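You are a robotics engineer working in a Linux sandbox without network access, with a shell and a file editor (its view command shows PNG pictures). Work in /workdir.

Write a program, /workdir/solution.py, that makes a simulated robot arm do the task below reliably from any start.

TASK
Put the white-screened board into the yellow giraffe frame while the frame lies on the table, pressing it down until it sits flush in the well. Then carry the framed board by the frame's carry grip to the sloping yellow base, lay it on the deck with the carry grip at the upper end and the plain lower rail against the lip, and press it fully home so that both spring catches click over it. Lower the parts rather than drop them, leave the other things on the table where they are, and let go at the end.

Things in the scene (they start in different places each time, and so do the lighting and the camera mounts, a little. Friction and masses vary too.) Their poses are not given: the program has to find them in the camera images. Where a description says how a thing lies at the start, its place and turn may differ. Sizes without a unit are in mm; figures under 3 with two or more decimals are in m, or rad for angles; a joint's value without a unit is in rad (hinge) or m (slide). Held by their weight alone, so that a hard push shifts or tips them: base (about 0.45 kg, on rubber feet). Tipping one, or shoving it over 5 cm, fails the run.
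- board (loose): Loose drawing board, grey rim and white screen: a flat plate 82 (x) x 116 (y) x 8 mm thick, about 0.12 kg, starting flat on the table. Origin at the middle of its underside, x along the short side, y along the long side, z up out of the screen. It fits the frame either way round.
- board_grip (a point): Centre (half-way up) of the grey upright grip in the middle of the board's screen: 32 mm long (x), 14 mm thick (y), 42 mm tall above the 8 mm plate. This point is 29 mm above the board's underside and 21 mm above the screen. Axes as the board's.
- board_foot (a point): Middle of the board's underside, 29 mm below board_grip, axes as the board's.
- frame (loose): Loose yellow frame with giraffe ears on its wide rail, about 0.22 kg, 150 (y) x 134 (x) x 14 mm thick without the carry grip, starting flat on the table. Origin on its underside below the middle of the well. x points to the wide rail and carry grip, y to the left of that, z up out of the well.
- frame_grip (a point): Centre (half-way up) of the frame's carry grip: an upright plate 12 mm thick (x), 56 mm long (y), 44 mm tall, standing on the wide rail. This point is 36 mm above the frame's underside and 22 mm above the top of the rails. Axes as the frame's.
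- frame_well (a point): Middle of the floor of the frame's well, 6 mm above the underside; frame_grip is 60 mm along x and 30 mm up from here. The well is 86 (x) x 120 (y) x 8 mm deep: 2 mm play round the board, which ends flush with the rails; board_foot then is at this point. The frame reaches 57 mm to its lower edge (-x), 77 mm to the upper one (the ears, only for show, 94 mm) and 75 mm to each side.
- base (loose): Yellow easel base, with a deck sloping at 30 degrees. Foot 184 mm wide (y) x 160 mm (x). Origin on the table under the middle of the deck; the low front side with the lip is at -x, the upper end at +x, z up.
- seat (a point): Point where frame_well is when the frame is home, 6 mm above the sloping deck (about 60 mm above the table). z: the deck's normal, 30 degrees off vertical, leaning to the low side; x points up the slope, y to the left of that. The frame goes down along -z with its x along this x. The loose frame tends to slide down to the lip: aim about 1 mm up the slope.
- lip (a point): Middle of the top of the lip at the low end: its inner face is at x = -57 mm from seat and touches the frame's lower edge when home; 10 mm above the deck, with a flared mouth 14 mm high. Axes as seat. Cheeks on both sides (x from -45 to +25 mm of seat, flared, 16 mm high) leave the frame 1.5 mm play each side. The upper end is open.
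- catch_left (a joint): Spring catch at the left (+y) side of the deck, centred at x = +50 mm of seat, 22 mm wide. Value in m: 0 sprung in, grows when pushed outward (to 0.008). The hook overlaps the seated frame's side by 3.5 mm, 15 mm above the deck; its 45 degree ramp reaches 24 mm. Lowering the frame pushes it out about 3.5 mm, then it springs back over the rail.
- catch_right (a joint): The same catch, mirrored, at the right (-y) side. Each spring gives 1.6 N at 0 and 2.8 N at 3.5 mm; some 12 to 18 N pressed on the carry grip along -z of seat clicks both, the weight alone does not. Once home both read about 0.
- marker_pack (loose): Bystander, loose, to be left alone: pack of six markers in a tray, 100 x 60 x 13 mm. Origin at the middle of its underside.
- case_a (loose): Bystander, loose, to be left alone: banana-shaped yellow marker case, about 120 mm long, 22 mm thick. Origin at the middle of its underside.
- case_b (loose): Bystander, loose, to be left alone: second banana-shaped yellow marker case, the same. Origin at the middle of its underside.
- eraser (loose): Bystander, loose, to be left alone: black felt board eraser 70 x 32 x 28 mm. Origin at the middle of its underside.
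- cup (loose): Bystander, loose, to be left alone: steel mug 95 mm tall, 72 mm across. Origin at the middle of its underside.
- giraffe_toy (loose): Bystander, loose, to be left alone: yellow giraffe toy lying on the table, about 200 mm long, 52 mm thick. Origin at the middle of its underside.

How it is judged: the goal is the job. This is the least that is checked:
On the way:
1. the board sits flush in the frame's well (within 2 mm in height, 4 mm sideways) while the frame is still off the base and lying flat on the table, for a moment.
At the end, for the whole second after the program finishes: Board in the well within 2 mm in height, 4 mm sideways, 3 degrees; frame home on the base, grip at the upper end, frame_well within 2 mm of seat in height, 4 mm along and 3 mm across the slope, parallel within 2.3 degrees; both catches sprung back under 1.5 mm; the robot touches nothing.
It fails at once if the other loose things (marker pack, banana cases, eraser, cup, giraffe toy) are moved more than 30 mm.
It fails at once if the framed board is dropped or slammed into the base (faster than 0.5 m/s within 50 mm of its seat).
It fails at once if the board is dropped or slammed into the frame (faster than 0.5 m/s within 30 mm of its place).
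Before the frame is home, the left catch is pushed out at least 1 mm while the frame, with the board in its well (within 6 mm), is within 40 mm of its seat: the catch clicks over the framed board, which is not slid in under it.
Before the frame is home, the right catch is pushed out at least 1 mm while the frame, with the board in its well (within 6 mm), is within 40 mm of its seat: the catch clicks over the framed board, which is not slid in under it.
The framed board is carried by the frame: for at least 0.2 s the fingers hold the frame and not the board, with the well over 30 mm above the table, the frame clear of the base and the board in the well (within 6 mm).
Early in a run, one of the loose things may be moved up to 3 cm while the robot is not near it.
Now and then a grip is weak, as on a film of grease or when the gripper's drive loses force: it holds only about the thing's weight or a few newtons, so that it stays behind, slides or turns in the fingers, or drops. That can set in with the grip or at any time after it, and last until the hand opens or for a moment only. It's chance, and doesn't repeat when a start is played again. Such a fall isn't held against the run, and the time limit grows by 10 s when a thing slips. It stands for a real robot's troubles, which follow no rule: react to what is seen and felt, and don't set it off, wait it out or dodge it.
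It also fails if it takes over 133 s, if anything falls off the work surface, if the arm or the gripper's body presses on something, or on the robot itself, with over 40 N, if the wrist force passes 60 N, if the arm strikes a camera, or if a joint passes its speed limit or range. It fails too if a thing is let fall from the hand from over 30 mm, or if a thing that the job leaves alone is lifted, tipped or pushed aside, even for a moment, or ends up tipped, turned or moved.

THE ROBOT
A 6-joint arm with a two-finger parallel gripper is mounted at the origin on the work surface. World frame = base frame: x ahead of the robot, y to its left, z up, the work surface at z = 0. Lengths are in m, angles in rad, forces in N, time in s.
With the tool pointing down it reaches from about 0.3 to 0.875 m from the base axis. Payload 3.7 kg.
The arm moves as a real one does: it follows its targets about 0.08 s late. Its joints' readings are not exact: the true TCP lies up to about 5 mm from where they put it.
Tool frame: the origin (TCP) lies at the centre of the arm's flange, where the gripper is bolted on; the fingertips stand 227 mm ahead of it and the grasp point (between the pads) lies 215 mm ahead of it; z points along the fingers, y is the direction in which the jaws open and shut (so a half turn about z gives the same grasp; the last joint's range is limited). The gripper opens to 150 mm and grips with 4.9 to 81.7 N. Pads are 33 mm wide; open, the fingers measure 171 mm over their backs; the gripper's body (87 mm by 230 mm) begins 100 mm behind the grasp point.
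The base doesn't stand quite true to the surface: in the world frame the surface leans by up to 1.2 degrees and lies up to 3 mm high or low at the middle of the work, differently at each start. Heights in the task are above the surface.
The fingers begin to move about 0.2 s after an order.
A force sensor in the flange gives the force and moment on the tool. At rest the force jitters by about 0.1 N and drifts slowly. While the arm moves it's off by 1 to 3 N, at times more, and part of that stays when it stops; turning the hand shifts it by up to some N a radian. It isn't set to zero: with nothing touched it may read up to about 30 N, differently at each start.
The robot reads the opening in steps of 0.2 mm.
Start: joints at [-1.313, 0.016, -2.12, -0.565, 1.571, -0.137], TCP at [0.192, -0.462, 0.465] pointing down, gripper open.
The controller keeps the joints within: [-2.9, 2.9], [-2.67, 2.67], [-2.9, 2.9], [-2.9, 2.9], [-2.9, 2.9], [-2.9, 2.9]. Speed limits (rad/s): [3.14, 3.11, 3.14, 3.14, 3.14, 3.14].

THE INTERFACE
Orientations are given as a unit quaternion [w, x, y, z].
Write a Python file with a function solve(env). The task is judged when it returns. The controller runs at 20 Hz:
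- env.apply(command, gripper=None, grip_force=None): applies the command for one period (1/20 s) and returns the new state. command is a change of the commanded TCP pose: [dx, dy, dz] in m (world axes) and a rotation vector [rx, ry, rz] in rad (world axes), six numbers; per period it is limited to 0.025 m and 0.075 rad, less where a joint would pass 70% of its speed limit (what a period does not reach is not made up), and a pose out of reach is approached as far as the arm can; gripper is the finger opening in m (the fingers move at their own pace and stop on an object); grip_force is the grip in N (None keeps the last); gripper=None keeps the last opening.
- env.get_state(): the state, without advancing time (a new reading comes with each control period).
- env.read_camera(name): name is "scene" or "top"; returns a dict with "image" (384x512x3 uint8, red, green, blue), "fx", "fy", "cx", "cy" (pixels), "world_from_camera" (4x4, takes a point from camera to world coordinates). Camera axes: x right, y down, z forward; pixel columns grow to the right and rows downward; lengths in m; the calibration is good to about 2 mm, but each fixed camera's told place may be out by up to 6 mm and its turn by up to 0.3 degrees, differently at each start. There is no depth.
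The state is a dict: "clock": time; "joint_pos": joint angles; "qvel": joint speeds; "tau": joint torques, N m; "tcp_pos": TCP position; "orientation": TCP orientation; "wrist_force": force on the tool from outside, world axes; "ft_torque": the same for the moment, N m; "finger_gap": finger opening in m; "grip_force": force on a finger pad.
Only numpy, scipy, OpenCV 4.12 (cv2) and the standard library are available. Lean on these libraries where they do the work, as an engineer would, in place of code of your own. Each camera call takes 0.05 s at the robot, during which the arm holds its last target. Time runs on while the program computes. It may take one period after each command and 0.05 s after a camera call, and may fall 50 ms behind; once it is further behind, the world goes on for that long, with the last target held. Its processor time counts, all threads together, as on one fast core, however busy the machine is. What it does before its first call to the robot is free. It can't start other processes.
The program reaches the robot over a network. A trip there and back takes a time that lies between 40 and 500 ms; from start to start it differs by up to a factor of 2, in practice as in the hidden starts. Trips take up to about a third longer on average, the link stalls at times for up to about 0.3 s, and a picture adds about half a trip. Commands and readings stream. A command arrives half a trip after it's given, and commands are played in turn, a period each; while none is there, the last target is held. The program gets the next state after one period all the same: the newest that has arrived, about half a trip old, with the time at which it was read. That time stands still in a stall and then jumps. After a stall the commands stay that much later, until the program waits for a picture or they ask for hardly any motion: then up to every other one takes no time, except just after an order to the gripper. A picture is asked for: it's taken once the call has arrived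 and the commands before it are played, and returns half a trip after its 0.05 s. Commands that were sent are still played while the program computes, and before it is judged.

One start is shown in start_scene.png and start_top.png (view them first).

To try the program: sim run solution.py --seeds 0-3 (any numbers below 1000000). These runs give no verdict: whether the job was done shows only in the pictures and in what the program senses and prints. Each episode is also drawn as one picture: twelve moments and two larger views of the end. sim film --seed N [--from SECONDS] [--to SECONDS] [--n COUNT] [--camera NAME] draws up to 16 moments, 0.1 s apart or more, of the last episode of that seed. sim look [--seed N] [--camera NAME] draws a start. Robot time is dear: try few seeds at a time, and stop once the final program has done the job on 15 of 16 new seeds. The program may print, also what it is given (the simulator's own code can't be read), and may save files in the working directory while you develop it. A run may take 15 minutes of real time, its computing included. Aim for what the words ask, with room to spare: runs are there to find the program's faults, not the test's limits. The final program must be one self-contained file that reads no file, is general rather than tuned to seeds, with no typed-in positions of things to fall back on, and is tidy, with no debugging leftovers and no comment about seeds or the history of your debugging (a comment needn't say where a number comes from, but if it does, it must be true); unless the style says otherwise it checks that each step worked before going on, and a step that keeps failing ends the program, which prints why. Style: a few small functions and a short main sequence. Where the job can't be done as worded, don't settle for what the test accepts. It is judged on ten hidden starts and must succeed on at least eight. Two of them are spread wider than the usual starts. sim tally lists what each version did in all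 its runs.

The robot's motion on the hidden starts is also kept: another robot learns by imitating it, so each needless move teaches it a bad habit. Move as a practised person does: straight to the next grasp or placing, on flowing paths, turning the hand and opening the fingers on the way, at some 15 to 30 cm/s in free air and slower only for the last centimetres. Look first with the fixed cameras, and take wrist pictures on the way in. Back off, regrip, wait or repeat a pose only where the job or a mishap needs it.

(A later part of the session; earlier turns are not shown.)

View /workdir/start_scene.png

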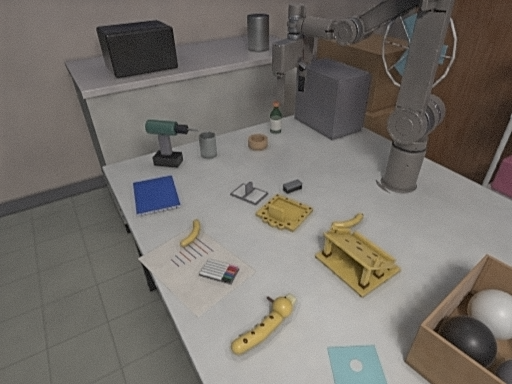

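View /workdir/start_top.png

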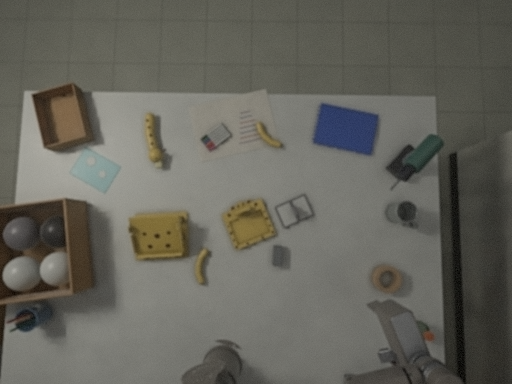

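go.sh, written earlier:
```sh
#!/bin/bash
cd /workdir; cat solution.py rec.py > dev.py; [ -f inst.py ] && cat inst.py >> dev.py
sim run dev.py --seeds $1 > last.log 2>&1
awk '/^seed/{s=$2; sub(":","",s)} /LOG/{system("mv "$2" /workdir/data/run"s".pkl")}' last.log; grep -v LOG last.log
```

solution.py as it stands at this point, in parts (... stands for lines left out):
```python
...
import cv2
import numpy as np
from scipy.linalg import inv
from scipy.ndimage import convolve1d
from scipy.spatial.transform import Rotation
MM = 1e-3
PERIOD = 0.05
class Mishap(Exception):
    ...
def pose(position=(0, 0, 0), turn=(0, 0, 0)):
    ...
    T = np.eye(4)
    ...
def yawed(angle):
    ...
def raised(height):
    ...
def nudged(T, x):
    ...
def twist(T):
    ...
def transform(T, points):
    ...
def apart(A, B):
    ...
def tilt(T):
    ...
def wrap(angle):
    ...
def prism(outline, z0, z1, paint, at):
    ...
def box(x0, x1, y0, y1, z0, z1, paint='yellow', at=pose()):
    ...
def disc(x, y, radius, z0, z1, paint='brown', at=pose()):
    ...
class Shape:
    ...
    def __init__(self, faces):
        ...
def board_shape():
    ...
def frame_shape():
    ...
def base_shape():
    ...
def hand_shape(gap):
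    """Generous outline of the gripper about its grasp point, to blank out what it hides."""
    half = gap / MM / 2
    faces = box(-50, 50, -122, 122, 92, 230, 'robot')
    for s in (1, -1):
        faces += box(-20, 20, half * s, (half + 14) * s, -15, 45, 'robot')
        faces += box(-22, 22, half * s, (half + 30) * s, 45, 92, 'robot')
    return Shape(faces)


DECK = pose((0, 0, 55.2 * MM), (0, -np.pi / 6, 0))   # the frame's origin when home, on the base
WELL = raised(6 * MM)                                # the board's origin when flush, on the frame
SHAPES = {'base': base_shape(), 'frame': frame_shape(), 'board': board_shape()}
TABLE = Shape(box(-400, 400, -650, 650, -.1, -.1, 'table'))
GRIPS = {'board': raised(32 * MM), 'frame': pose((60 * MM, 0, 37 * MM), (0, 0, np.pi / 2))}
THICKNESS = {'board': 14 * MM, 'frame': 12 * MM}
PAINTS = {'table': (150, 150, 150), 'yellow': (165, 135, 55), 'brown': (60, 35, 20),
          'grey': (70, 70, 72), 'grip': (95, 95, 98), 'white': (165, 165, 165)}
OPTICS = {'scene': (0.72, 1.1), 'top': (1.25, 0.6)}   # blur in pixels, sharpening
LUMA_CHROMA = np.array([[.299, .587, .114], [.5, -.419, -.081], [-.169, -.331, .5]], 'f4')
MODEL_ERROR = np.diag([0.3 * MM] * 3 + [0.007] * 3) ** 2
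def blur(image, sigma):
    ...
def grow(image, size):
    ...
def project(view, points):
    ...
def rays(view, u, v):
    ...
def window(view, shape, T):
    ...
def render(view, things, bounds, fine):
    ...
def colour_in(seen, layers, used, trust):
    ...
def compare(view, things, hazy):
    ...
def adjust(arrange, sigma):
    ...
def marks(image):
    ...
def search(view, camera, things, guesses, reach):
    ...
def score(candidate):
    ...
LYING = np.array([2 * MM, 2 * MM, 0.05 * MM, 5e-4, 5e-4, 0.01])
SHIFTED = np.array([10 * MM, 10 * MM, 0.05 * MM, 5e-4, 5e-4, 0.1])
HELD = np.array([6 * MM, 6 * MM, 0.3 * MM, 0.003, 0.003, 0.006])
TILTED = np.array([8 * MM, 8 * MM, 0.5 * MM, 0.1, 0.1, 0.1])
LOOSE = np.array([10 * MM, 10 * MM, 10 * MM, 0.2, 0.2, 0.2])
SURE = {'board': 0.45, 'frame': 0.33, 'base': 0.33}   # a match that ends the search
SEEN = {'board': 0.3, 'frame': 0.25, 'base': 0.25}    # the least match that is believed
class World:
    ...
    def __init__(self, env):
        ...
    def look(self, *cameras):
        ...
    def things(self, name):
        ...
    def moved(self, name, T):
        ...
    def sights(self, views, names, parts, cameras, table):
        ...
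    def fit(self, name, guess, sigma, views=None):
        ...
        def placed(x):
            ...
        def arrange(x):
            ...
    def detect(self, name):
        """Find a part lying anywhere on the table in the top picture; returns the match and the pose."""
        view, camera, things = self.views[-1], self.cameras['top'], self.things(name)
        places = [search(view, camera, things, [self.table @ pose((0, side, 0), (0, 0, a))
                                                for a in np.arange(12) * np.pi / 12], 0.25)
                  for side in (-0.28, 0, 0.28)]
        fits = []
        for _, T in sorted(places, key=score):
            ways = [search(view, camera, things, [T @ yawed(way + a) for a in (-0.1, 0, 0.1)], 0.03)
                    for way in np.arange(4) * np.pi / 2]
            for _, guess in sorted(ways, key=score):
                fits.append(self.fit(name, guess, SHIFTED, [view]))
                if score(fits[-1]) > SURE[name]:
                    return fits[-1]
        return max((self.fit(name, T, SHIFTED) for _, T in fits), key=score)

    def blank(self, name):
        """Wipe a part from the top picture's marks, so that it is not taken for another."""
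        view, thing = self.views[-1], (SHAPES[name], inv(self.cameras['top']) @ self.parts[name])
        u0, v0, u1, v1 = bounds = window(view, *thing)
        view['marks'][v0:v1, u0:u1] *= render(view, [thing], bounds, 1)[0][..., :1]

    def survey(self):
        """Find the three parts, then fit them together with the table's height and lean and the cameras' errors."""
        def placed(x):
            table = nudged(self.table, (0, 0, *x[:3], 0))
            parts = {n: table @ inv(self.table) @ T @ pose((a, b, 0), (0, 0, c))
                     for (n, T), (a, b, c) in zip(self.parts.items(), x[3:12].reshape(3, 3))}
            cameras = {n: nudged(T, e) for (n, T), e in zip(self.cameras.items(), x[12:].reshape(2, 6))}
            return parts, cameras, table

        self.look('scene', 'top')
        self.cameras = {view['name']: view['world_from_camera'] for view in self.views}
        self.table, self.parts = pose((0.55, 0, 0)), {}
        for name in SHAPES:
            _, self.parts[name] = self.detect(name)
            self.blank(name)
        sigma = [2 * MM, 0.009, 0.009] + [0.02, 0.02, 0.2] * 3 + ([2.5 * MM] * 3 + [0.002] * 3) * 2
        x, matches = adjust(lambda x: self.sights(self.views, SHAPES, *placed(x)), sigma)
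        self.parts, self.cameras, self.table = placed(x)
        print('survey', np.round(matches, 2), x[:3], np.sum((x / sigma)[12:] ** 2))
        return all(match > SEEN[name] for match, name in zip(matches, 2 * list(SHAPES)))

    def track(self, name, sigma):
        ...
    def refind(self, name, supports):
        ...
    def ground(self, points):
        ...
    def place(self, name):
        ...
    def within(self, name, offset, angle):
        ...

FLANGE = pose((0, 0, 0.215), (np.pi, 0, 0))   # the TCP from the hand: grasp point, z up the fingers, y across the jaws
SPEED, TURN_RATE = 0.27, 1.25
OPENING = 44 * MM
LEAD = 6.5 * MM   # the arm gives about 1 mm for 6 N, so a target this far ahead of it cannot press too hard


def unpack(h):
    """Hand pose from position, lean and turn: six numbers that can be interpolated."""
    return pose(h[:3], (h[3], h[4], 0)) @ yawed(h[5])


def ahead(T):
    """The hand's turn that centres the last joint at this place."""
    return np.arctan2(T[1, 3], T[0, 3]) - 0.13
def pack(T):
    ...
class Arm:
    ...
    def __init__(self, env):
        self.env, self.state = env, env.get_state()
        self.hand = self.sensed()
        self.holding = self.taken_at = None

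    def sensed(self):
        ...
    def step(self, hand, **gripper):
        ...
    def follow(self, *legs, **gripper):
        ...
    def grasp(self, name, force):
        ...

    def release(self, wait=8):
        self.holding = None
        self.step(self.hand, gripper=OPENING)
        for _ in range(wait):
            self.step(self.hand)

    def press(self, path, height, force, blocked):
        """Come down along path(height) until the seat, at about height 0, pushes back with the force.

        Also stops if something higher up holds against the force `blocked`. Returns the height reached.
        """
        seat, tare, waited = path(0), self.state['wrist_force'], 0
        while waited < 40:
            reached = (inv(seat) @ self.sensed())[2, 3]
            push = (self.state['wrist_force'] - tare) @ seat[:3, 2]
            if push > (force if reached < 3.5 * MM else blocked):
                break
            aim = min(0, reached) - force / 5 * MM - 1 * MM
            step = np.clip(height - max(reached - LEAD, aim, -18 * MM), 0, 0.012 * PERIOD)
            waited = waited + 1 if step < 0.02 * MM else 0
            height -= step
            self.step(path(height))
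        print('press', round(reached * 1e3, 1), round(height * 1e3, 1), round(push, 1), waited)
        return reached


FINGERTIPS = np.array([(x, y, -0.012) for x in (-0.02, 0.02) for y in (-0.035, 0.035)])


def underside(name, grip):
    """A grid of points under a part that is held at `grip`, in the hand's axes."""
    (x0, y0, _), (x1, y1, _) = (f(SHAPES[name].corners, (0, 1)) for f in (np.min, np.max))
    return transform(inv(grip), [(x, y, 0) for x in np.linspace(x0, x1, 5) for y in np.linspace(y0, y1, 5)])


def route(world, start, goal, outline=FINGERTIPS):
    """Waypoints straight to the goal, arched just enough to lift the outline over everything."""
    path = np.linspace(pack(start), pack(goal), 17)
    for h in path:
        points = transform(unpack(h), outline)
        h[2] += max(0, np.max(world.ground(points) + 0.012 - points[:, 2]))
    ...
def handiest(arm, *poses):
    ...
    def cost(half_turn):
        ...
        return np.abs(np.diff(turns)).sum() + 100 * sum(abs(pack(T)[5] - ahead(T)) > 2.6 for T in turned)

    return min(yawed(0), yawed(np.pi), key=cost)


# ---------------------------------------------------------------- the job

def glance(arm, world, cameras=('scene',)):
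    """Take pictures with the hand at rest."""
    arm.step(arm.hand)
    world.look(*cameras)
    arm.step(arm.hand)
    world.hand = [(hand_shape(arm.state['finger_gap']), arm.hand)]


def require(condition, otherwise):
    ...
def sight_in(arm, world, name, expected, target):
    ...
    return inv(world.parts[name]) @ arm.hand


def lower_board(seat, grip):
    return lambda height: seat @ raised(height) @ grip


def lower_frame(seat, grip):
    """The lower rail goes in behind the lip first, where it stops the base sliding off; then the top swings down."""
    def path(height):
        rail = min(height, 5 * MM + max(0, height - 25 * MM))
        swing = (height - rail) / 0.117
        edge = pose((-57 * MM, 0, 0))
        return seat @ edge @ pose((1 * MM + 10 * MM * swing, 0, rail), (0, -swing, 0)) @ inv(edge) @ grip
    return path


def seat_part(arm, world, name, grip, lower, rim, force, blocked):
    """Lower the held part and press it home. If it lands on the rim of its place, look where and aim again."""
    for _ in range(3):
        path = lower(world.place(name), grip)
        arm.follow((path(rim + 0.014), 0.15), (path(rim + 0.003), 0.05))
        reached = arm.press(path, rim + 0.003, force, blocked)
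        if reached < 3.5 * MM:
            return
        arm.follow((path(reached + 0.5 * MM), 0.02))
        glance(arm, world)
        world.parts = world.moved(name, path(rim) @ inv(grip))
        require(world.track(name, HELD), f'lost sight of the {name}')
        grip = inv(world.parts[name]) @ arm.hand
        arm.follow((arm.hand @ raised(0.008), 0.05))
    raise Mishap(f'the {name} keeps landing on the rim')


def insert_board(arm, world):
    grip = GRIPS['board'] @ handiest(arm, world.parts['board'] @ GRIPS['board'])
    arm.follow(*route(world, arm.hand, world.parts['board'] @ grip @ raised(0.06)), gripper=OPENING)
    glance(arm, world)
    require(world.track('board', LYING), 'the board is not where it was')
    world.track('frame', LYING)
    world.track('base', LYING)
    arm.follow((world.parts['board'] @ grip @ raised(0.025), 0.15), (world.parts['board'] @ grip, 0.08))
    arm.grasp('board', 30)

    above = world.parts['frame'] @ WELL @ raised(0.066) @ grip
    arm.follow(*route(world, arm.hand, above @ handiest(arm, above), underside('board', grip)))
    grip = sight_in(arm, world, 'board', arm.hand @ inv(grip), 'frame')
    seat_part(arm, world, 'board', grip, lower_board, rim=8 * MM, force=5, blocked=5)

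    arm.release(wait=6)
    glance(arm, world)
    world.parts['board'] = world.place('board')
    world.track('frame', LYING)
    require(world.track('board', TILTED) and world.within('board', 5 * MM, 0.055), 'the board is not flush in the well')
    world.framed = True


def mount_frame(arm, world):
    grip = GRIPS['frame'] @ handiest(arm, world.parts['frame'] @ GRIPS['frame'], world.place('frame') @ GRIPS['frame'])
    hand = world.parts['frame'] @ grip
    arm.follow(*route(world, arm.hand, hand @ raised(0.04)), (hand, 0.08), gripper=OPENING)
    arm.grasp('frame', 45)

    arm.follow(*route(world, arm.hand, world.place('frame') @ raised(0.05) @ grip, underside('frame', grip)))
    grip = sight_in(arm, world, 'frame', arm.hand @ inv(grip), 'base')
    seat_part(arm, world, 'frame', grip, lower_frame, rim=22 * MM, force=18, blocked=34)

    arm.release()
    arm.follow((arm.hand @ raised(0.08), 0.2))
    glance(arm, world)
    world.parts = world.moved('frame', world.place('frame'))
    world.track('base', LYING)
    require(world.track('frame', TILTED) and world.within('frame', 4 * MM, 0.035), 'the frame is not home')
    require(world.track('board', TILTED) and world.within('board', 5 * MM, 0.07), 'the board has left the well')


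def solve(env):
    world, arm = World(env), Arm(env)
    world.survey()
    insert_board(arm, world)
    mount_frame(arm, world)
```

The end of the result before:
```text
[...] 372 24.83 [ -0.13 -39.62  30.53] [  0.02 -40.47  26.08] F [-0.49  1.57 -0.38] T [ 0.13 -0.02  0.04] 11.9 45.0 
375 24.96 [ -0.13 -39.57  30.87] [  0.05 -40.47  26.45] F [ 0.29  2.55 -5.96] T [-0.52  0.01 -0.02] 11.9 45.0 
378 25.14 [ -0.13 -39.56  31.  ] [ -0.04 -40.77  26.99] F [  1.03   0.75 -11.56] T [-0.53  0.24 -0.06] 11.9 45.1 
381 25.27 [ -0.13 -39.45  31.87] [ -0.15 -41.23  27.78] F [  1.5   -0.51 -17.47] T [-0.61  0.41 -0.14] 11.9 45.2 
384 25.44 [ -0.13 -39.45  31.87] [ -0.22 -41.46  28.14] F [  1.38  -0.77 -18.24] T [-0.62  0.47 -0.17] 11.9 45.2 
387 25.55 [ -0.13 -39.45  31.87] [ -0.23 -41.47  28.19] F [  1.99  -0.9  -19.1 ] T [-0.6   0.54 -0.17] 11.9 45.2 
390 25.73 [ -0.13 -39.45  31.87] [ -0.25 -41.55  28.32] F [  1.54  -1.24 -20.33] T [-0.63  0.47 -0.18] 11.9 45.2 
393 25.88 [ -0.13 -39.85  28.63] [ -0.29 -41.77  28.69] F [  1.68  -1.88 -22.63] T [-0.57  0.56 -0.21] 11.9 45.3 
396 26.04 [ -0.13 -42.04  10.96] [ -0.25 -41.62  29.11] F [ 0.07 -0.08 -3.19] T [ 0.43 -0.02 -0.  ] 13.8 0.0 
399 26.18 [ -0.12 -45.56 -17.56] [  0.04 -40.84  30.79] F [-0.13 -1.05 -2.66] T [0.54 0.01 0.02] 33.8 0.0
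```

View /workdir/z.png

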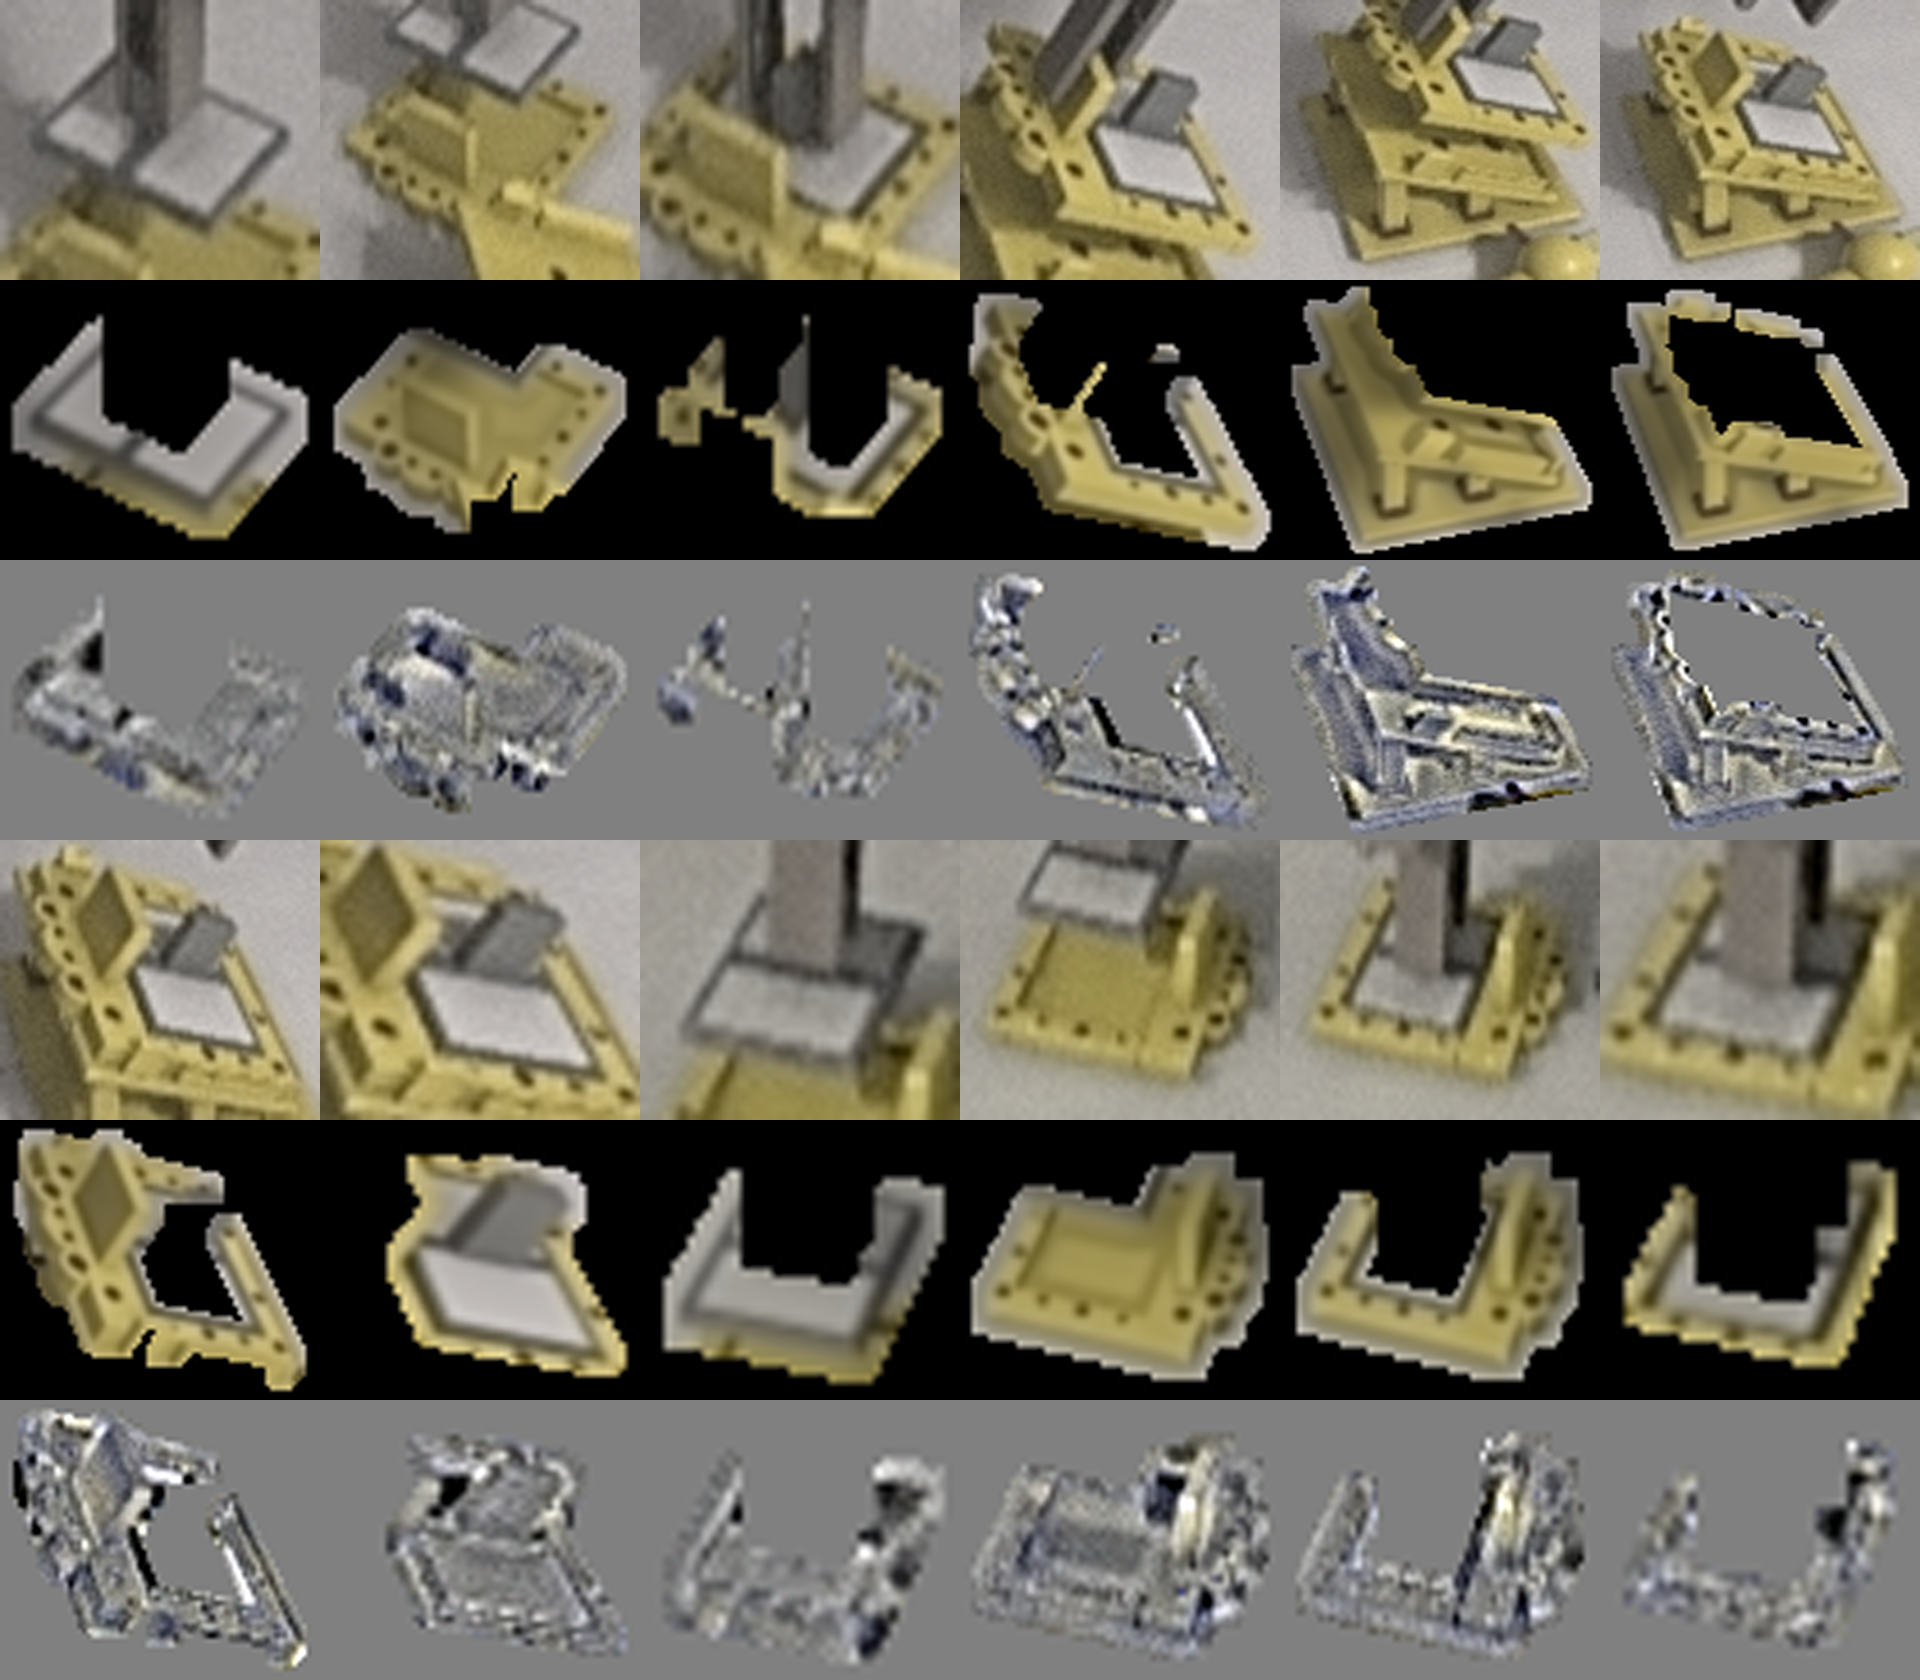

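```bash
cd /workdir; cat > an2.py <<'E'
import pickle,sys,numpy as np,solution as S
from scipy.spatial.transform import Rotation as R
np.set_printoptions(suppress=True,linewidth=200,precision=1,floatmode='fixed')
L=pickle.load(open(f'data/run{sys.argv[1]}.pkl','rb'));name=sys.argv[2];stp=int(sys.argv[3])
tgt={'frame':'base','board':'frame'}[name]
for k,n in enumerate(L['notes']):
    if n['name']==name and n['sigma'][0]==.006: break
n=L['notes'][k];m=[q for q in L['notes'][k:] if q['name']==tgt][0]
P=m['after'];seat=P['base']@S.DECK if name=='frame' else P['frame']@S.WELL
if seat[:3,0]@P[name][:3,0]<0: seat=seat@S.yawed(np.pi)
G=S.inv(n['hand'][0])@P[name]
i0=[i for i,c,v in L['pics'] if v['image'] is n['views'][0]['image']][0]
F0=L['steps'][i0][2]
for i in range(i0,len(L['steps']),stp):
    s=L['steps'][i][2];H=S.pose(s['tcp_pos'],R.from_quat(np.roll(s['orientation'],-1)).as_rotvec());T=S.inv(seat)@H@S.inv(S.FLANGE)@G
    F=(s['wrist_force']-F0['wrist_force'])@seat[:3,:3];M=(s['ft_torque']-F0['ft_torque'])@seat[:3,:3]+np.cross((S.inv(seat)@H)[:3,3],F)
    print(i,'%.2f'%s['clock'],'lo',S.transform(T,[(-.057,0,0)])[0]*1e3+[57,0,0],'hi %.1f'%(S.transform(T,[(.05,0,0)])[0,2]*1e3),'rot',S.twist(T)[3:]*57.3,'F',F,'M',M*100,'%.1f %.0f'%(s['finger_gap']*1e3,s['grip_force']))
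    if s['finger_gap']>.04:break
E
python3 an2.py 0 frame 3
```

```text
281 20.16 lo [ 3.2  0.2 49.6] hi 49.7 rot [-0.0 -0.1 -0.1] F [0.0 0.0 0.0] M [0.0 0.0 0.0] 11.9 45
284 20.43 lo [ 2.8  0.1 49.1] hi 49.2 rot [-0.0 -0.0 -0.1] F [ 0.2 -0.5 -0.2] M [14.8  6.1 -3.8] 11.9 45
287 20.57 lo [ 2.8  0.1 49.0] hi 49.1 rot [-0.0 -0.0 -0.1] F [ 0.1 -0.4 -0.3] M [10.5  2.9 -3.7] 11.9 45
290 20.73 lo [ 2.7  0.1 49.0] hi 49.1 rot [-0.0 -0.0 -0.1] F [-0.0 -0.3 -0.2] M [ 5.5 -1.1 -3.3] 11.9 45
293 20.88 lo [ 3.0  0.1 49.0] hi 49.1 rot [-0.0 -0.1 -0.1] F [-0.3 -0.5 -0.3] M [11.8 -0.5 -4.7] 11.9 45
296 21.02 lo [ 6.1  0.1 46.7] hi 49.2 rot [ 0.0 -1.3 -0.3] F [ 0.3 -0.1  0.5] M [1.8 6.9 0.3] 11.9 45
299 21.15 lo [ 7.4 -0.2 37.3] hi 45.6 rot [ 0.0 -4.4 -0.3] F [ 1.4 -0.1  1.4] M [ 0.3 39.9 -0.4] 11.9 45
302 21.32 lo [ 1.8 -1.4 13.7] hi 29.8 rot [-0.2 -8.7 -0.1] F [-1.0 -0.4 -0.3] M [ 9.8 16.9  0.0] 11.9 45
305 21.48 lo [ 1.6 -1.3  5.7] hi 23.5 rot [-0.2 -9.6 -0.1] F [-0.7 -0.3 -0.1] M [ 5.1 27.4 -1.2] 11.9 45
308 21.59 lo [ 3.2 -0.7  5.8] hi 23.9 rot [-0.1 -9.8 -0.1] F [-0.1 -0.1 -0.3] M [ 5.3 33.2 -0.7] 11.9 45
311 21.78 lo [ 3.5 -0.7  5.9] hi 24.1 rot [-0.1 -9.8 -0.0] F [-0.1 -0.1 -0.4] M [ 2.0 36.6 -0.1] 11.9 45
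314 21.91 lo [ 3.5 -0.7  5.9] hi 24.1 rot [-0.1 -9.8 -0.0] F [-0.2 -0.2 -0.3] M [ 3.3 33.6  0.7] 11.9 45
317 22.09 lo [ 2.1 -0.3  5.2] hi 21.9 rot [-0.1 -9.0  0.1] F [-0.5 -0.7  1.1] M [10.9 27.0  0.2] 11.9 45
320 22.23 lo [ 2.9 -0.4  5.7] hi 21.0 rot [-0.1 -8.2  0.0] F [-1.8 -1.3  4.2] M [15.5  0.8  1.3] 11.9 45
323 22.39 lo [ 3.2 -0.1  6.1] hi 19.7 rot [-0.0 -7.3 -0.0] F [-1.6 -0.3  7.0] M [  2.2 -13.8   0.8] 11.9 45
326 22.54 lo [ 3.4 -0.1  6.2] hi 18.7 rot [-0.0 -6.7 -0.0] F [-1.2 -0.6  7.7] M [10.5 -4.9  0.5] 11.9 45
329 22.69 lo [ 3.2 -0.1  5.9] hi 17.5 rot [-0.0 -6.2 -0.0] F [-0.5 -0.8 13.2] M [ 23.9 -40.2  -4.2] 11.9 45
332 22.84 lo [ 1.7 -0.7  5.2] hi 14.8 rot [-0.1 -5.2  0.0] F [0.4 0.7 1.2] M [-9.2 13.6  8.2] 11.9 45
335 22.99 lo [ 1.5 -0.8  5.1] hi 13.6 rot [-0.1 -4.5  0.0] F [-0.1 -0.1  1.8] M [8.4 7.1 5.1] 11.9 45
338 23.13 lo [ 1.6 -0.8  5.3] hi 12.6 rot [-0.1 -4.0  0.0] F [-0.3 -0.6  1.3] M [14.4 17.9  0.7] 11.9 45
341 23.29 lo [ 1.7 -0.7  5.4] hi 11.9 rot [-0.1 -3.5  0.0] F [-0.3 -0.0  1.6] M [-0.9 -5.0  3.1] 11.9 45
344 23.44 lo [ 1.7 -0.6  5.4] hi 10.7 rot [-0.1 -2.8  0.0] F [-0.7 -0.1  1.6] M [-2.7 -9.9  2.8] 11.9 45
347 23.59 lo [ 1.7 -0.6  5.5] hi 9.2 rot [-0.1 -2.0 -0.0] F [ 0.5 -0.7  1.0] M [11.7 19.4  0.7] 11.9 45
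350 23.72 lo [ 1.7 -0.6  5.6] hi 7.9 rot [-0.1 -1.3 -0.0] F [-0.4 -0.9  1.8] M [ 17.6 -11.3  -1.4] 11.9 45
353 23.88 lo [ 1.8 -0.5  5.7] hi 6.9 rot [-0.1 -0.7 -0.0] F [ 0.1 -0.6  1.7] M [12.7 -3.5 -0.7] 11.9 45
356 24.03 lo [ 1.3 -0.5  5.5] hi 5.6 rot [-0.1 -0.1 -0.0] F [-0.6 -0.7  0.4] M [13.1 -6.7 -1.2] 11.9 45
359 24.06 lo [ 1.4 -0.5  5.4] hi 5.5 rot [-0.1 -0.0 -0.0] F [-1.1 -0.6  0.1] M [ 9.9 -7.4 -0.0] 11.9 45
362 24.33 lo [ 1.7 -0.5  3.4] hi 3.4 rot [-0.1  0.0 -0.0] F [ 0.6 -0.9  1.0] M [22.1  4.8 -1.4] 11.9 45
365 24.49 lo [ 1.4 -0.5  1.6] hi 1.5 rot [-0.1  0.0 -0.0] F [ 0.3 -0.4  1.2] M [ 14.7 -10.5  -2.6] 11.9 45
368 24.63 lo [ 1.3 -0.6  1.5] hi 1.4 rot [-0.1  0.0 -0.0] F [-0.4 -0.3  1.4] M [  9.8 -18.1  -3.1] 11.9 45
371 24.78 lo [ 1.2 -0.3  0.7] hi 0.6 rot [-0.1  0.0  0.0] F [-0.7 -1.2  1.0] M [ 10.2 -22.9  -5.2] 11.9 45
374 24.91 lo [ 1.3 -0.4 -0.3] hi -0.3 rot [-0.1  0.0 -0.0] F [-1.7 -1.0  6.0] M [ 24.5 -17.6  -5.8] 11.9 45
377 25.07 lo [ 1.6 -0.3 -0.5] hi -0.5 rot [-0.0 -0.0 -0.0] F [-1.5 -1.3  8.1] M [ 14.4 -20.0  -8.9] 11.9 45
380 25.23 lo [ 3.2  0.1 -1.8] hi -1.4 rot [ 0.0 -0.2 -0.0] F [-0.5 -2.3 16.0] M [ 17.0 -32.2  -8.3] 11.9 45
383 25.39 lo [ 4.2  0.4 -2.6] hi -2.0 rot [ 0.0 -0.4 -0.0] F [-0.2 -2.2 19.0] M [  1.9 -42.0  -2.4] 11.9 45
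386 25.50 lo [ 4.2  0.4 -2.6] hi -2.0 rot [ 0.0 -0.4 -0.0] F [-0.7 -2.2 19.8] M [ -3.2 -48.9  -2.8] 11.9 45
389 25.64 lo [ 4.4  0.4 -2.8] hi -2.1 rot [ 0.0 -0.4 -0.0] F [-0.2 -2.3 19.7] M [ -3.3 -44.5  -3.7] 11.9 45
392 25.84 lo [ 5.0  0.6 -3.3] hi -2.4 rot [ 0.1 -0.5 -0.0] F [ 0.3 -2.4 23.2] M [ -1.0 -59.0  -2.2] 11.9 45
395 25.98 lo [ 5.2  0.6 -3.4] hi -2.5 rot [ 0.1 -0.5 -0.1] F [ 0.2 -2.6 23.5] M [  2.0 -62.1  -1.7] 11.9 45
398 26.12 lo [ 3.7 -0.1 -4.7] hi -4.1 rot [-0.0 -0.3 -0.0] F [ 2.2 -0.6  3.6] M [13.6 -1.0 -4.4] 25.5 0
401 26.28 lo [ 2.7 -0.4 -5.4] hi -5.1 rot [-0.1 -0.1 -0.0] F [ 1.7 -0.5  3.5] M [ 12.4 -16.8  -5.1] 43.0 0
```

```bash
cd /workdir; python3 - <<'E'
s=open('solution.py').read()
def rep(a,b):
    global s
    assert s.count(a)==1,(s.count(a),a); s=s.replace(a,b)
def between(a,b,new):
    global s
    i=s.index(a);j=s.index(b,i) if b else len(s);s=s[:i]+new+s[j:]
rep("""        faces += box(-20, 20, half * s, (half + 14) * s, -15, 45, 'robot')
        faces += box(-22, 22, half * s, (half + 30) * s, 45, 92, 'robot')
""","""        faces += box(-18, 18, half * s, (half + 13) * s, -13, 92, 'robot')
""")
rep("""        view, camera, things = self.views[-1], self.cameras['top'], self.things(name)
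""","""        view, camera, things = self.views[-1], self.cameras['top'], self.things(name)
        view = dict(view, marks=view['marks'].copy())
        for larger in list(SHAPES)[:list(SHAPES).index(name)]:   # already found: not to be taken for this part
            thing = SHAPES[larger], inv(camera) @ self.parts[larger]
            u0, v0, u1, v1 = bounds = window(view, *thing)
            view['marks'][v0:v1, u0:u1] *= render(view, [thing], bounds, 1)[0][..., :1]
""")
between("    def blank(","    def survey","")
rep("            self.blank(name)\n","")
rep("        return all(match > SEEN[name] for match, name in zip(matches, 2 * list(SHAPES)))","""        views_agree = np.sum((x / sigma)[12:] ** 2) < 30
        return views_agree and all(match > SEEN[name] for match, name in zip(matches, 2 * list(SHAPES)))""")
rep("        self.holding = self.taken_at = None\n","        self.holding = self.taken_at = None\n        self.tare = self.state['wrist_force']\n")
between("    def press(","FINGERTIPS",'''    def press(self, path, height, force, blocked):
        """Come down along path(height) until the seat, at about height 0, pushes back with the force.

        Also stops if something higher up holds against the force `blocked`. Returns the height reached.
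        """
        seat, start, pushes, waited = path(0), height, [0, 0], 0
        while waited < 30:
            reached = (inv(seat) @ self.sensed())[2, 3]
            pushes.append((self.state['wrist_force'] - self.tare) @ seat[:3, 2])
            if min(pushes[-3:]) > (force if reached < SEATED else blocked):
                break
            lowest = max(min(reached, start) - LEAD, min(reached, 0) - force / STIFFNESS - 1 * MM, -18 * MM)
            step = np.clip(height - lowest, 0, 0.01 * PERIOD)
            waited = waited + 1 if step < 0.02 * MM else 0
            height -= step
            self.step(path(height))
        print('press', round(reached * 1e3, 1), round(height * 1e3, 1), round(pushes[-1], 1), waited)
        return reached


''')
between("LEAD =","\n\ndef unpack",'''STIFFNESS = 5 / MM   # N for each m that the arm's target lies beyond a contact
LEAD = 6.5 * MM      # readings come late: a target at most this far beyond them cannot press too hard
SEATED = 3.5 * MM    # a part that is stopped below this height is in its place
''')
rep("""    world.hand = [(hand_shape(""","""    arm.tare = arm.state['wrist_force']
    world.hand = [(hand_shape(""")
between("def lower_frame","def seat_part",'''def lower_frame(seat, grip):
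    """The lower rail goes in behind the lip first, where it stops the base sliding off; then the top swings down.

    Below the seat the path leans towards the lip, so that the last push bears down on the base's feet.
    """
    def path(height):
        rail = min(height, 5 * MM + max(0, height - 25 * MM))
        swing = (height - rail) / 0.117
        up_slope = 1 * MM + 10 * MM * swing + np.clip(height, -4 * MM, 0)
        return seat @ LOWER_EDGE @ pose((up_slope, 0, rail), (0, -swing, 0)) @ inv(LOWER_EDGE) @ grip

    return path


def press_nested_frame(arm, world, grip):
    """Press home a frame that lies in the base already, without lifting it: one catch may have it."""
    seat = world.place('frame') @ grip
    start, height = pack(arm.hand), max((inv(seat) @ arm.hand)[2, 3], 1 * MM)
    arm.press(lambda h: unpack(pack(seat) + (start - pack(seat)) * max(h, 0) / height) @ raised(min(h, 0)),
              height, *PRESS['frame'])


''')
rep("def seat_part(arm, world, name, grip, lower, rim, force, blocked):","def seat_part(arm, world, name, grip, lower, rim):")
rep("force, blocked)\n        if reached < 3.5 * MM:","*PRESS[name])\n        if reached < SEATED:")
rep(", rim=8 * MM, force=5, blocked=5)",", rim=8 * MM)")
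rep("def glance(","PRESS = {'board': (6, 8), 'frame': (13, 34)}   # N that end a press: in the place, and above it\n\n\ndef glance(")
rep("WELL = raised","LOWER_EDGE = pose((-57 * MM, 0, 0))                  # on the frame\nWELL = raised")
rep("world.track('board', TILTED) and world.within('board', 5 * MM, 0.055)","world.track('board', LYING) and world.within('board', 4 * MM, 0.06)")
between("def mount_frame",None,'''def mount_frame(arm, world):
    edge = (inv(world.place('frame') @ LOWER_EDGE) @ world.parts['frame'] @ LOWER_EDGE)[:3, 3]
    nested = np.all(np.abs(edge) < (8 * MM, 5 * MM, 7 * MM))
    grip = GRIPS['frame'] @ handiest(arm, world.parts['frame'] @ GRIPS['frame'], world.place('frame') @ GRIPS['frame'])
    hand = world.parts['frame'] @ grip
    arm.follow(*route(world, arm.hand, hand @ raised(0.04)), (hand, 0.08), gripper=OPENING)
    arm.grasp('frame', 45)

    if nested:
        press_nested_frame(arm, world, grip)
    else:
        arm.follow(*route(world, arm.hand, world.place('frame') @ raised(0.05) @ grip, underside('frame', grip)))
        grip = sight_in(arm, world, 'frame', arm.hand @ inv(grip), 'base')
        seat_part(arm, world, 'frame', grip, lower_frame, rim=22 * MM)

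    arm.release()
    arm.follow((arm.hand @ raised(0.08), 0.2))
    glance(arm, world)
    world.parts = world.moved('frame', world.place('frame'))
    world.track('base', LYING)
    require(world.track('frame', TILTED) and world.within('frame', 4 * MM, 0.035), 'the frame is not home')
    require(world.track('board', LYING) and world.within('board', 5 * MM, 0.06), 'the board has left the well')


def take_stock(arm, world):
    """After a mishap: put back what is still held, draw the hand out of the view and find the parts again."""
    if arm.holding:
        spot = arm.taken_at
        outline = underside(arm.holding, inv(world.parts[arm.holding]) @ arm.hand)
        arm.follow(*route(world, arm.hand, spot @ raised(0.04), outline), (spot @ raised(0.02), 0.06))
        arm.press(lambda height: spot @ raised(height), 0.02, 5, 8)
    if arm.state['finger_gap'] < OPENING - 5 * MM:
        arm.release()
    above, aside = arm.hand @ raised(0.05), pack(arm.hand)
    aside[:5] = *(0.33 * aside[:2] / np.linalg.norm(aside[:2])), 0.19, 0, 0
    if apart(arm.hand, unpack(aside)) > 0.01:
        arm.follow((above, SPEED), *route(world, above, unpack(aside)))
    glance(arm, world, ('scene', 'top'))
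    world.track('base', LYING)
    deck = world.place('frame')
    require(world.refind('frame', [deck]), 'cannot find the frame')
    require(world.refind('board', [world.parts['frame'] @ WELL, deck]), 'cannot find the board')
    require(max(map(tilt, world.parts.values())) < 0.8, 'a part has fallen over')
    world.framed = world.within('board', 3.5 * MM, 0.05)


def solve(env):
    world, arm = World(env), Arm(env)
    if not any(world.survey() for _ in range(3)):
        print('Stopped: cannot find the board, the frame and the base in both pictures.')
        return
    for attempt in range(5):
        try:
            if attempt:
                take_stock(arm, world)
            if not world.framed:
                insert_board(arm, world)
            if not world.within('frame', 2 * MM, 0.02):
                mount_frame(arm, world)
            print('Done: the framed board is home on the base.')
            return
        except Mishap as mishap:
            print(f'Mishap: {mishap}.')
    print('Stopped: too many mishaps.')
''')
open('solution.py','w').write(s)
E
./go.sh 1-4
```

```text
seed 1: ran (31.38 s, 2.18 s of it while the program computed)
  peaks (forces smoothed over 0.04 s; joint_speed as a share of its limit): {'wrist_N': 28.62, 'joint_speed': 0.6}
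  printed:
    2.7 #0 survey [0.54 0.52 0.69 0.5  0.45 0.59] [ 0.0005 -0.0031  0.0104] 9.561347344723222
    6.4 #57   track board [0.68] [-0.2  0.5 -0.   0.  -0.  -2.3]
    6.5 #57   track frame [0.54] [ 0.1 -0.2 -0.  -0.  -0.   4.5]
    6.6 #57   track base [0.55] [0.1 0.1 0.  0.  0.  0.3]
    11.2 #131   track board [0.49, 0.49, 0.3] [-1.9  0.  -0.1  0.9  4.5  6.4]
    11.3 #131   track frame [0.46] [-0.1  0.5  0.   0.  -0.  -2.2]
    14.2 #190 press -0.0 -2.2 16.5 10
    15.6 #199   track frame [0.57] [-1.5 -0.5 -0.  -0.  -0.  -2.7]
    15.6 #199   track board [0.59] [-1.4 -0.  -0.   0.  -0.1 -8. ]
    15.6 #199 within board [ 0.1  0.5 -0.   0.  -0.  -5.3]
    15.6 #199 within frame [ -40.1 -535.8  -40.6  589.   277.5 2198.6]
    22.5 #320   track frame [0.53] [ 2.3  5.  -1.4  0.  -1.7 -0.7]
    22.6 #320   track base [0.55] [ 0.8  0.3 -0.   0.  -0.   0.9]
    27.2 #412 press -0.9 -4.4 24.8 0
    29.4 #439   track base [0.53] [ 1.   0.1 -0.  -0.  -0.   0.4]
    29.5 #439   track frame [0.54] [ 0.  -1.1 -0.   1.3  4.4 11.2]
    29.5 #439 within frame [-0.8 -1.1  0.5  1.1  4.5 10.9]
    29.8 #439   track board [0.52, 0.44, 0.05] [-2.5  0.4  1.5  1.1  0.1  2. ]
    29.8 #439 within board [-2.5  0.9  1.5  1.1  0.  -3.2]
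    29.8 #439 Done: the framed board is home on the base.
seed 2: ran (31.34 s, 1.87 s of it while the program computed)
  peaks (forces smoothed over 0.04 s; joint_speed as a share of its limit): {'wrist_N': 43.09, 'joint_speed': 0.54}
  printed:
    1.7 #0 survey [0.49 0.52 0.68 0.63 0.47 0.68] [-0.001   0.0215  0.0021] 9.789340434971216
    5.7 #69   track board [0.69] [ 0.  -0.2 -0.   0.   0.  -4.5]
    5.8 #69   track frame [0.41, 0.5, 0.51] [-27.   -8.9  -0.6   0.    0.    1.8]
    5.8 #69   track base [0.47] [ 0.2  0.2 -0.  -0.   0.  -1.6]
    10.0 #140   track board [0.53, 0.53, 0.53] [ 2.3 -4.3 -0.  -0.  -4.8 -3.1]
    10.1 #140   track frame [0.56] [-0.3 -0.2 -0.   0.   0.1 -4.8]
    11.8 #174 press 10.4 4.1 12.7 0
    13.2 #191   track board [0.54, 0.55, 0.54] [-7.5  0.3  0.   0.  12.4 -0.8]
    16.0 #247 press 2.2 -2.2 12.8 3
    17.1 #256   track frame [0.51] [-0.5  1.  -0.   0.   0.  -4.4]
    17.3 #256   track board [0.44, 0.44, 0.13] [  1.   -1.8   0.    0.1   0.  -29.7]
    17.3 #256 within board [  0.5  -0.8   0.    0.1   0.  -25.3]
    17.3 #256 within frame [   71.5   411.7  -105.6  -530.    328.3 -1978.9]
    23.6 #371   track frame [0.48] [ 2.3 -2.6 -1.3 -0.4 -0.6 -2.5]
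    23.7 #371   track base [0.45] [ 0.2  1.  -0.   0.  -0.   0.2]
    27.3 #444 press 1.9 -3.5 13.5 0
    29.4 #471   track base [0.48, 0.5, 0.5] [  0.3  -3.5   0.   -0.   -0.  -34.8]
    29.7 #471   track frame [0.4, 0.4, 0.39] [  2.8  -3.8  -1.6  14.2 -25.7  -9.2]
    29.7 #471 within frame [  2.6  -0.2  -1.4  32.  -25.4  20.7]
    29.9 #471   track board [0.51, 0.49, 0.16] [ 2.3  1.9  1.5  1.4  0.1 -2.2]
    29.9 #471 within board [  2.9   1.    1.5   1.5   0.1 -27.6]
    29.9 #471 Done: the framed board is home on the base.
seed 3: stopped at 41.45 s: the force at the wrist passed 60 N (41.45 s, 8.59 s of it while the program computed)
  peaks (forces smoothed over 0.04 s; joint_speed as a share of its limit): {'wrist_N': 63.32, 'joint_speed': 0.59}
  printed:
    2.2 #0 survey [0.54 0.56 0.75 0.61 0.44 0.63] [-0.0003  0.0023 -0.0199] 2.7216598651156154
    5.5 #51   track board [0.75] [-0.   0.4  0.   0.   0.   3.7]
    5.5 #51   track frame [0.5] [ 0.5 -0.3 -0.  -0.  -0.  -3. ]
    5.7 #51   track base [0.54] [ 0.1  0.1  0.   0.  -0.   0. ]
    10.0 #122   track board [0.58] [ 0.   1.4  0.  -2.6  0.3  6.3]
    10.0 #122   track frame [0.48] [-0.4  0.9  0.   0.   0.  -2.7]
    13.1 #184 press -0.1 -2.3 8.9 0
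    14.3 #193   track frame [0.6] [ 0.2 -0.2 -0.   0.   0.  -1.2]
    14.3 #193   track board [0.62] [-1.   0.5  0.   0.   0.  -3.4]
    14.3 #193 within board [-1.3  0.7  0.  -0.   0.  -2.2]
    14.3 #193 within frame [  85.7 -574.4 -113.2  543.1  318.  2027. ]
    21.4 #316   track frame [0.49, 0.49, 0.49] [ 5.3 -2.8 -3.1 -0.7 -2.9 -2.6]
    21.4 #316   track base [0.49] [-0.1  0.1  0.   0.  -0.  -0.3]
    25.9 #404 press 3.5 -2.7 16.7 0
    28.1 #431   track base [0.5] [ 1.9 -0.3 -0.   0.  -0.  -4.1]
    28.2 #431   track frame [0.53] [-4.  -3.3  2.4  3.  74.7 -1.7]
    28.2 #431 within frame [-5.7 -3.   3.4  4.9 74.7  2. ]
    28.2 #431 Mishap: the frame is not home.
    31.3 #458   track base [0.45] [-0.2 -0.5 -0.   0.  -0.1 -3.2]
    37.7 #458 within board [ -87.4   17.2  -26.3  307.6  453.6 1346.4]
    40.0 #483   track board [0.33, 0.33, 0.23] [   2.4   -3.2    0.3    9.2   -9.3 -175.7]
    40.2 #483   track frame [0.48, 0.48, 0.04] [ 5.1  1.  -2.4 -3.5 -0.  -7.3]
    40.4 #483   track base [0.5, 0.51, 0.51] [ 5.8  1.8 -0.2  0.  -0.  -5.9]
seed 4: ran (44.46 s, 9.97 s of it while the program computed)
  peaks (forces smoothed over 0.04 s; joint_speed as a share of its limit): {'wrist_N': 26.37, 'joint_speed': 0.49}
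  printed:
    2.4 #0 survey [0.52 0.6  0.58 0.59 0.44 0.48] [ 0.001  -0.0058  0.0158] 5.946931954868278
    7.2 #77   track board [0.59] [-0.   1.2  0.   0.  -0.   7.1]
    7.2 #77   track frame [0.5] [-0.3 -0.4 -0.   0.  -0.   3.4]
    7.3 #77   track base [0.55] [ 0.4 -0.2 -0.  -0.   0.  -1.4]
    12.0 #154   track board [0.59] [ 0.9  1.   0.  -1.4  1.2 -4.4]
    12.1 #154   track frame [0.58] [ 0.4  0.1  0.   0.  -0.  -1. ]
    15.1 #213 press 0.5 -2.2 11.3 8
    16.4 #222   track frame [0.68] [-0.5  0.3 -0.   0.  -0.   3.2]
    16.4 #222   track board [0.75] [-1.4  0.  -0.  -0.1  0.  -6.8]
    16.4 #222 within board [ -0.9  -0.3  -0.   -0.1   0.1 -10. ]
    16.4 #222 within frame [  -27.6   341.4   -47.8  -761.9    77.7 -2843.7]
    23.9 #353   track frame [0.61] [-1.9 -2.7  1.1 -2.5 -0.7 -3.1]
    23.9 #353   track base [0.51] [-0.3  0.6 -0.  -0.  -0.  -1.1]
    28.7 #449 press -0.6 -4.1 25.7 0
    31.0 #476   track base [0.54, 0.54, 0.54] [  0.3  -2.2   0.   -0.    0.  -17.8]
    31.3 #476   track frame [0.37, 0.31, 0.32] [  5.    1.8  -2.9  56.6 -44.    1.5]
    31.3 #476 within frame [  4.6   4.1  -2.7  65.8 -43.5  16.6]
    31.3 #476 Mishap: the frame is not home.
    34.5 #507   track base [0.48] [-0.1 -0.1 -0.   0.  -0.   2.7]
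    42.9 #507 within board [ -0.6  -0.4   0.6  33.5 -22.2   3.9]
    42.9 #507 within frame [ 1.1  1.1 -0.6 13.  -5.9  8.9]
    42.9 #507 Done: the framed board is home on the base.
seed 1 drawn, picture: /workdir/pics/film_17_1.png
seed 2 drawn, picture: /workdir/pics/film_17_2.png
seed 3 drawn, picture: /workdir/pics/film_17_3.png
seed 4 drawn, picture: /workdir/pics/film_17_4.png
4 run
```

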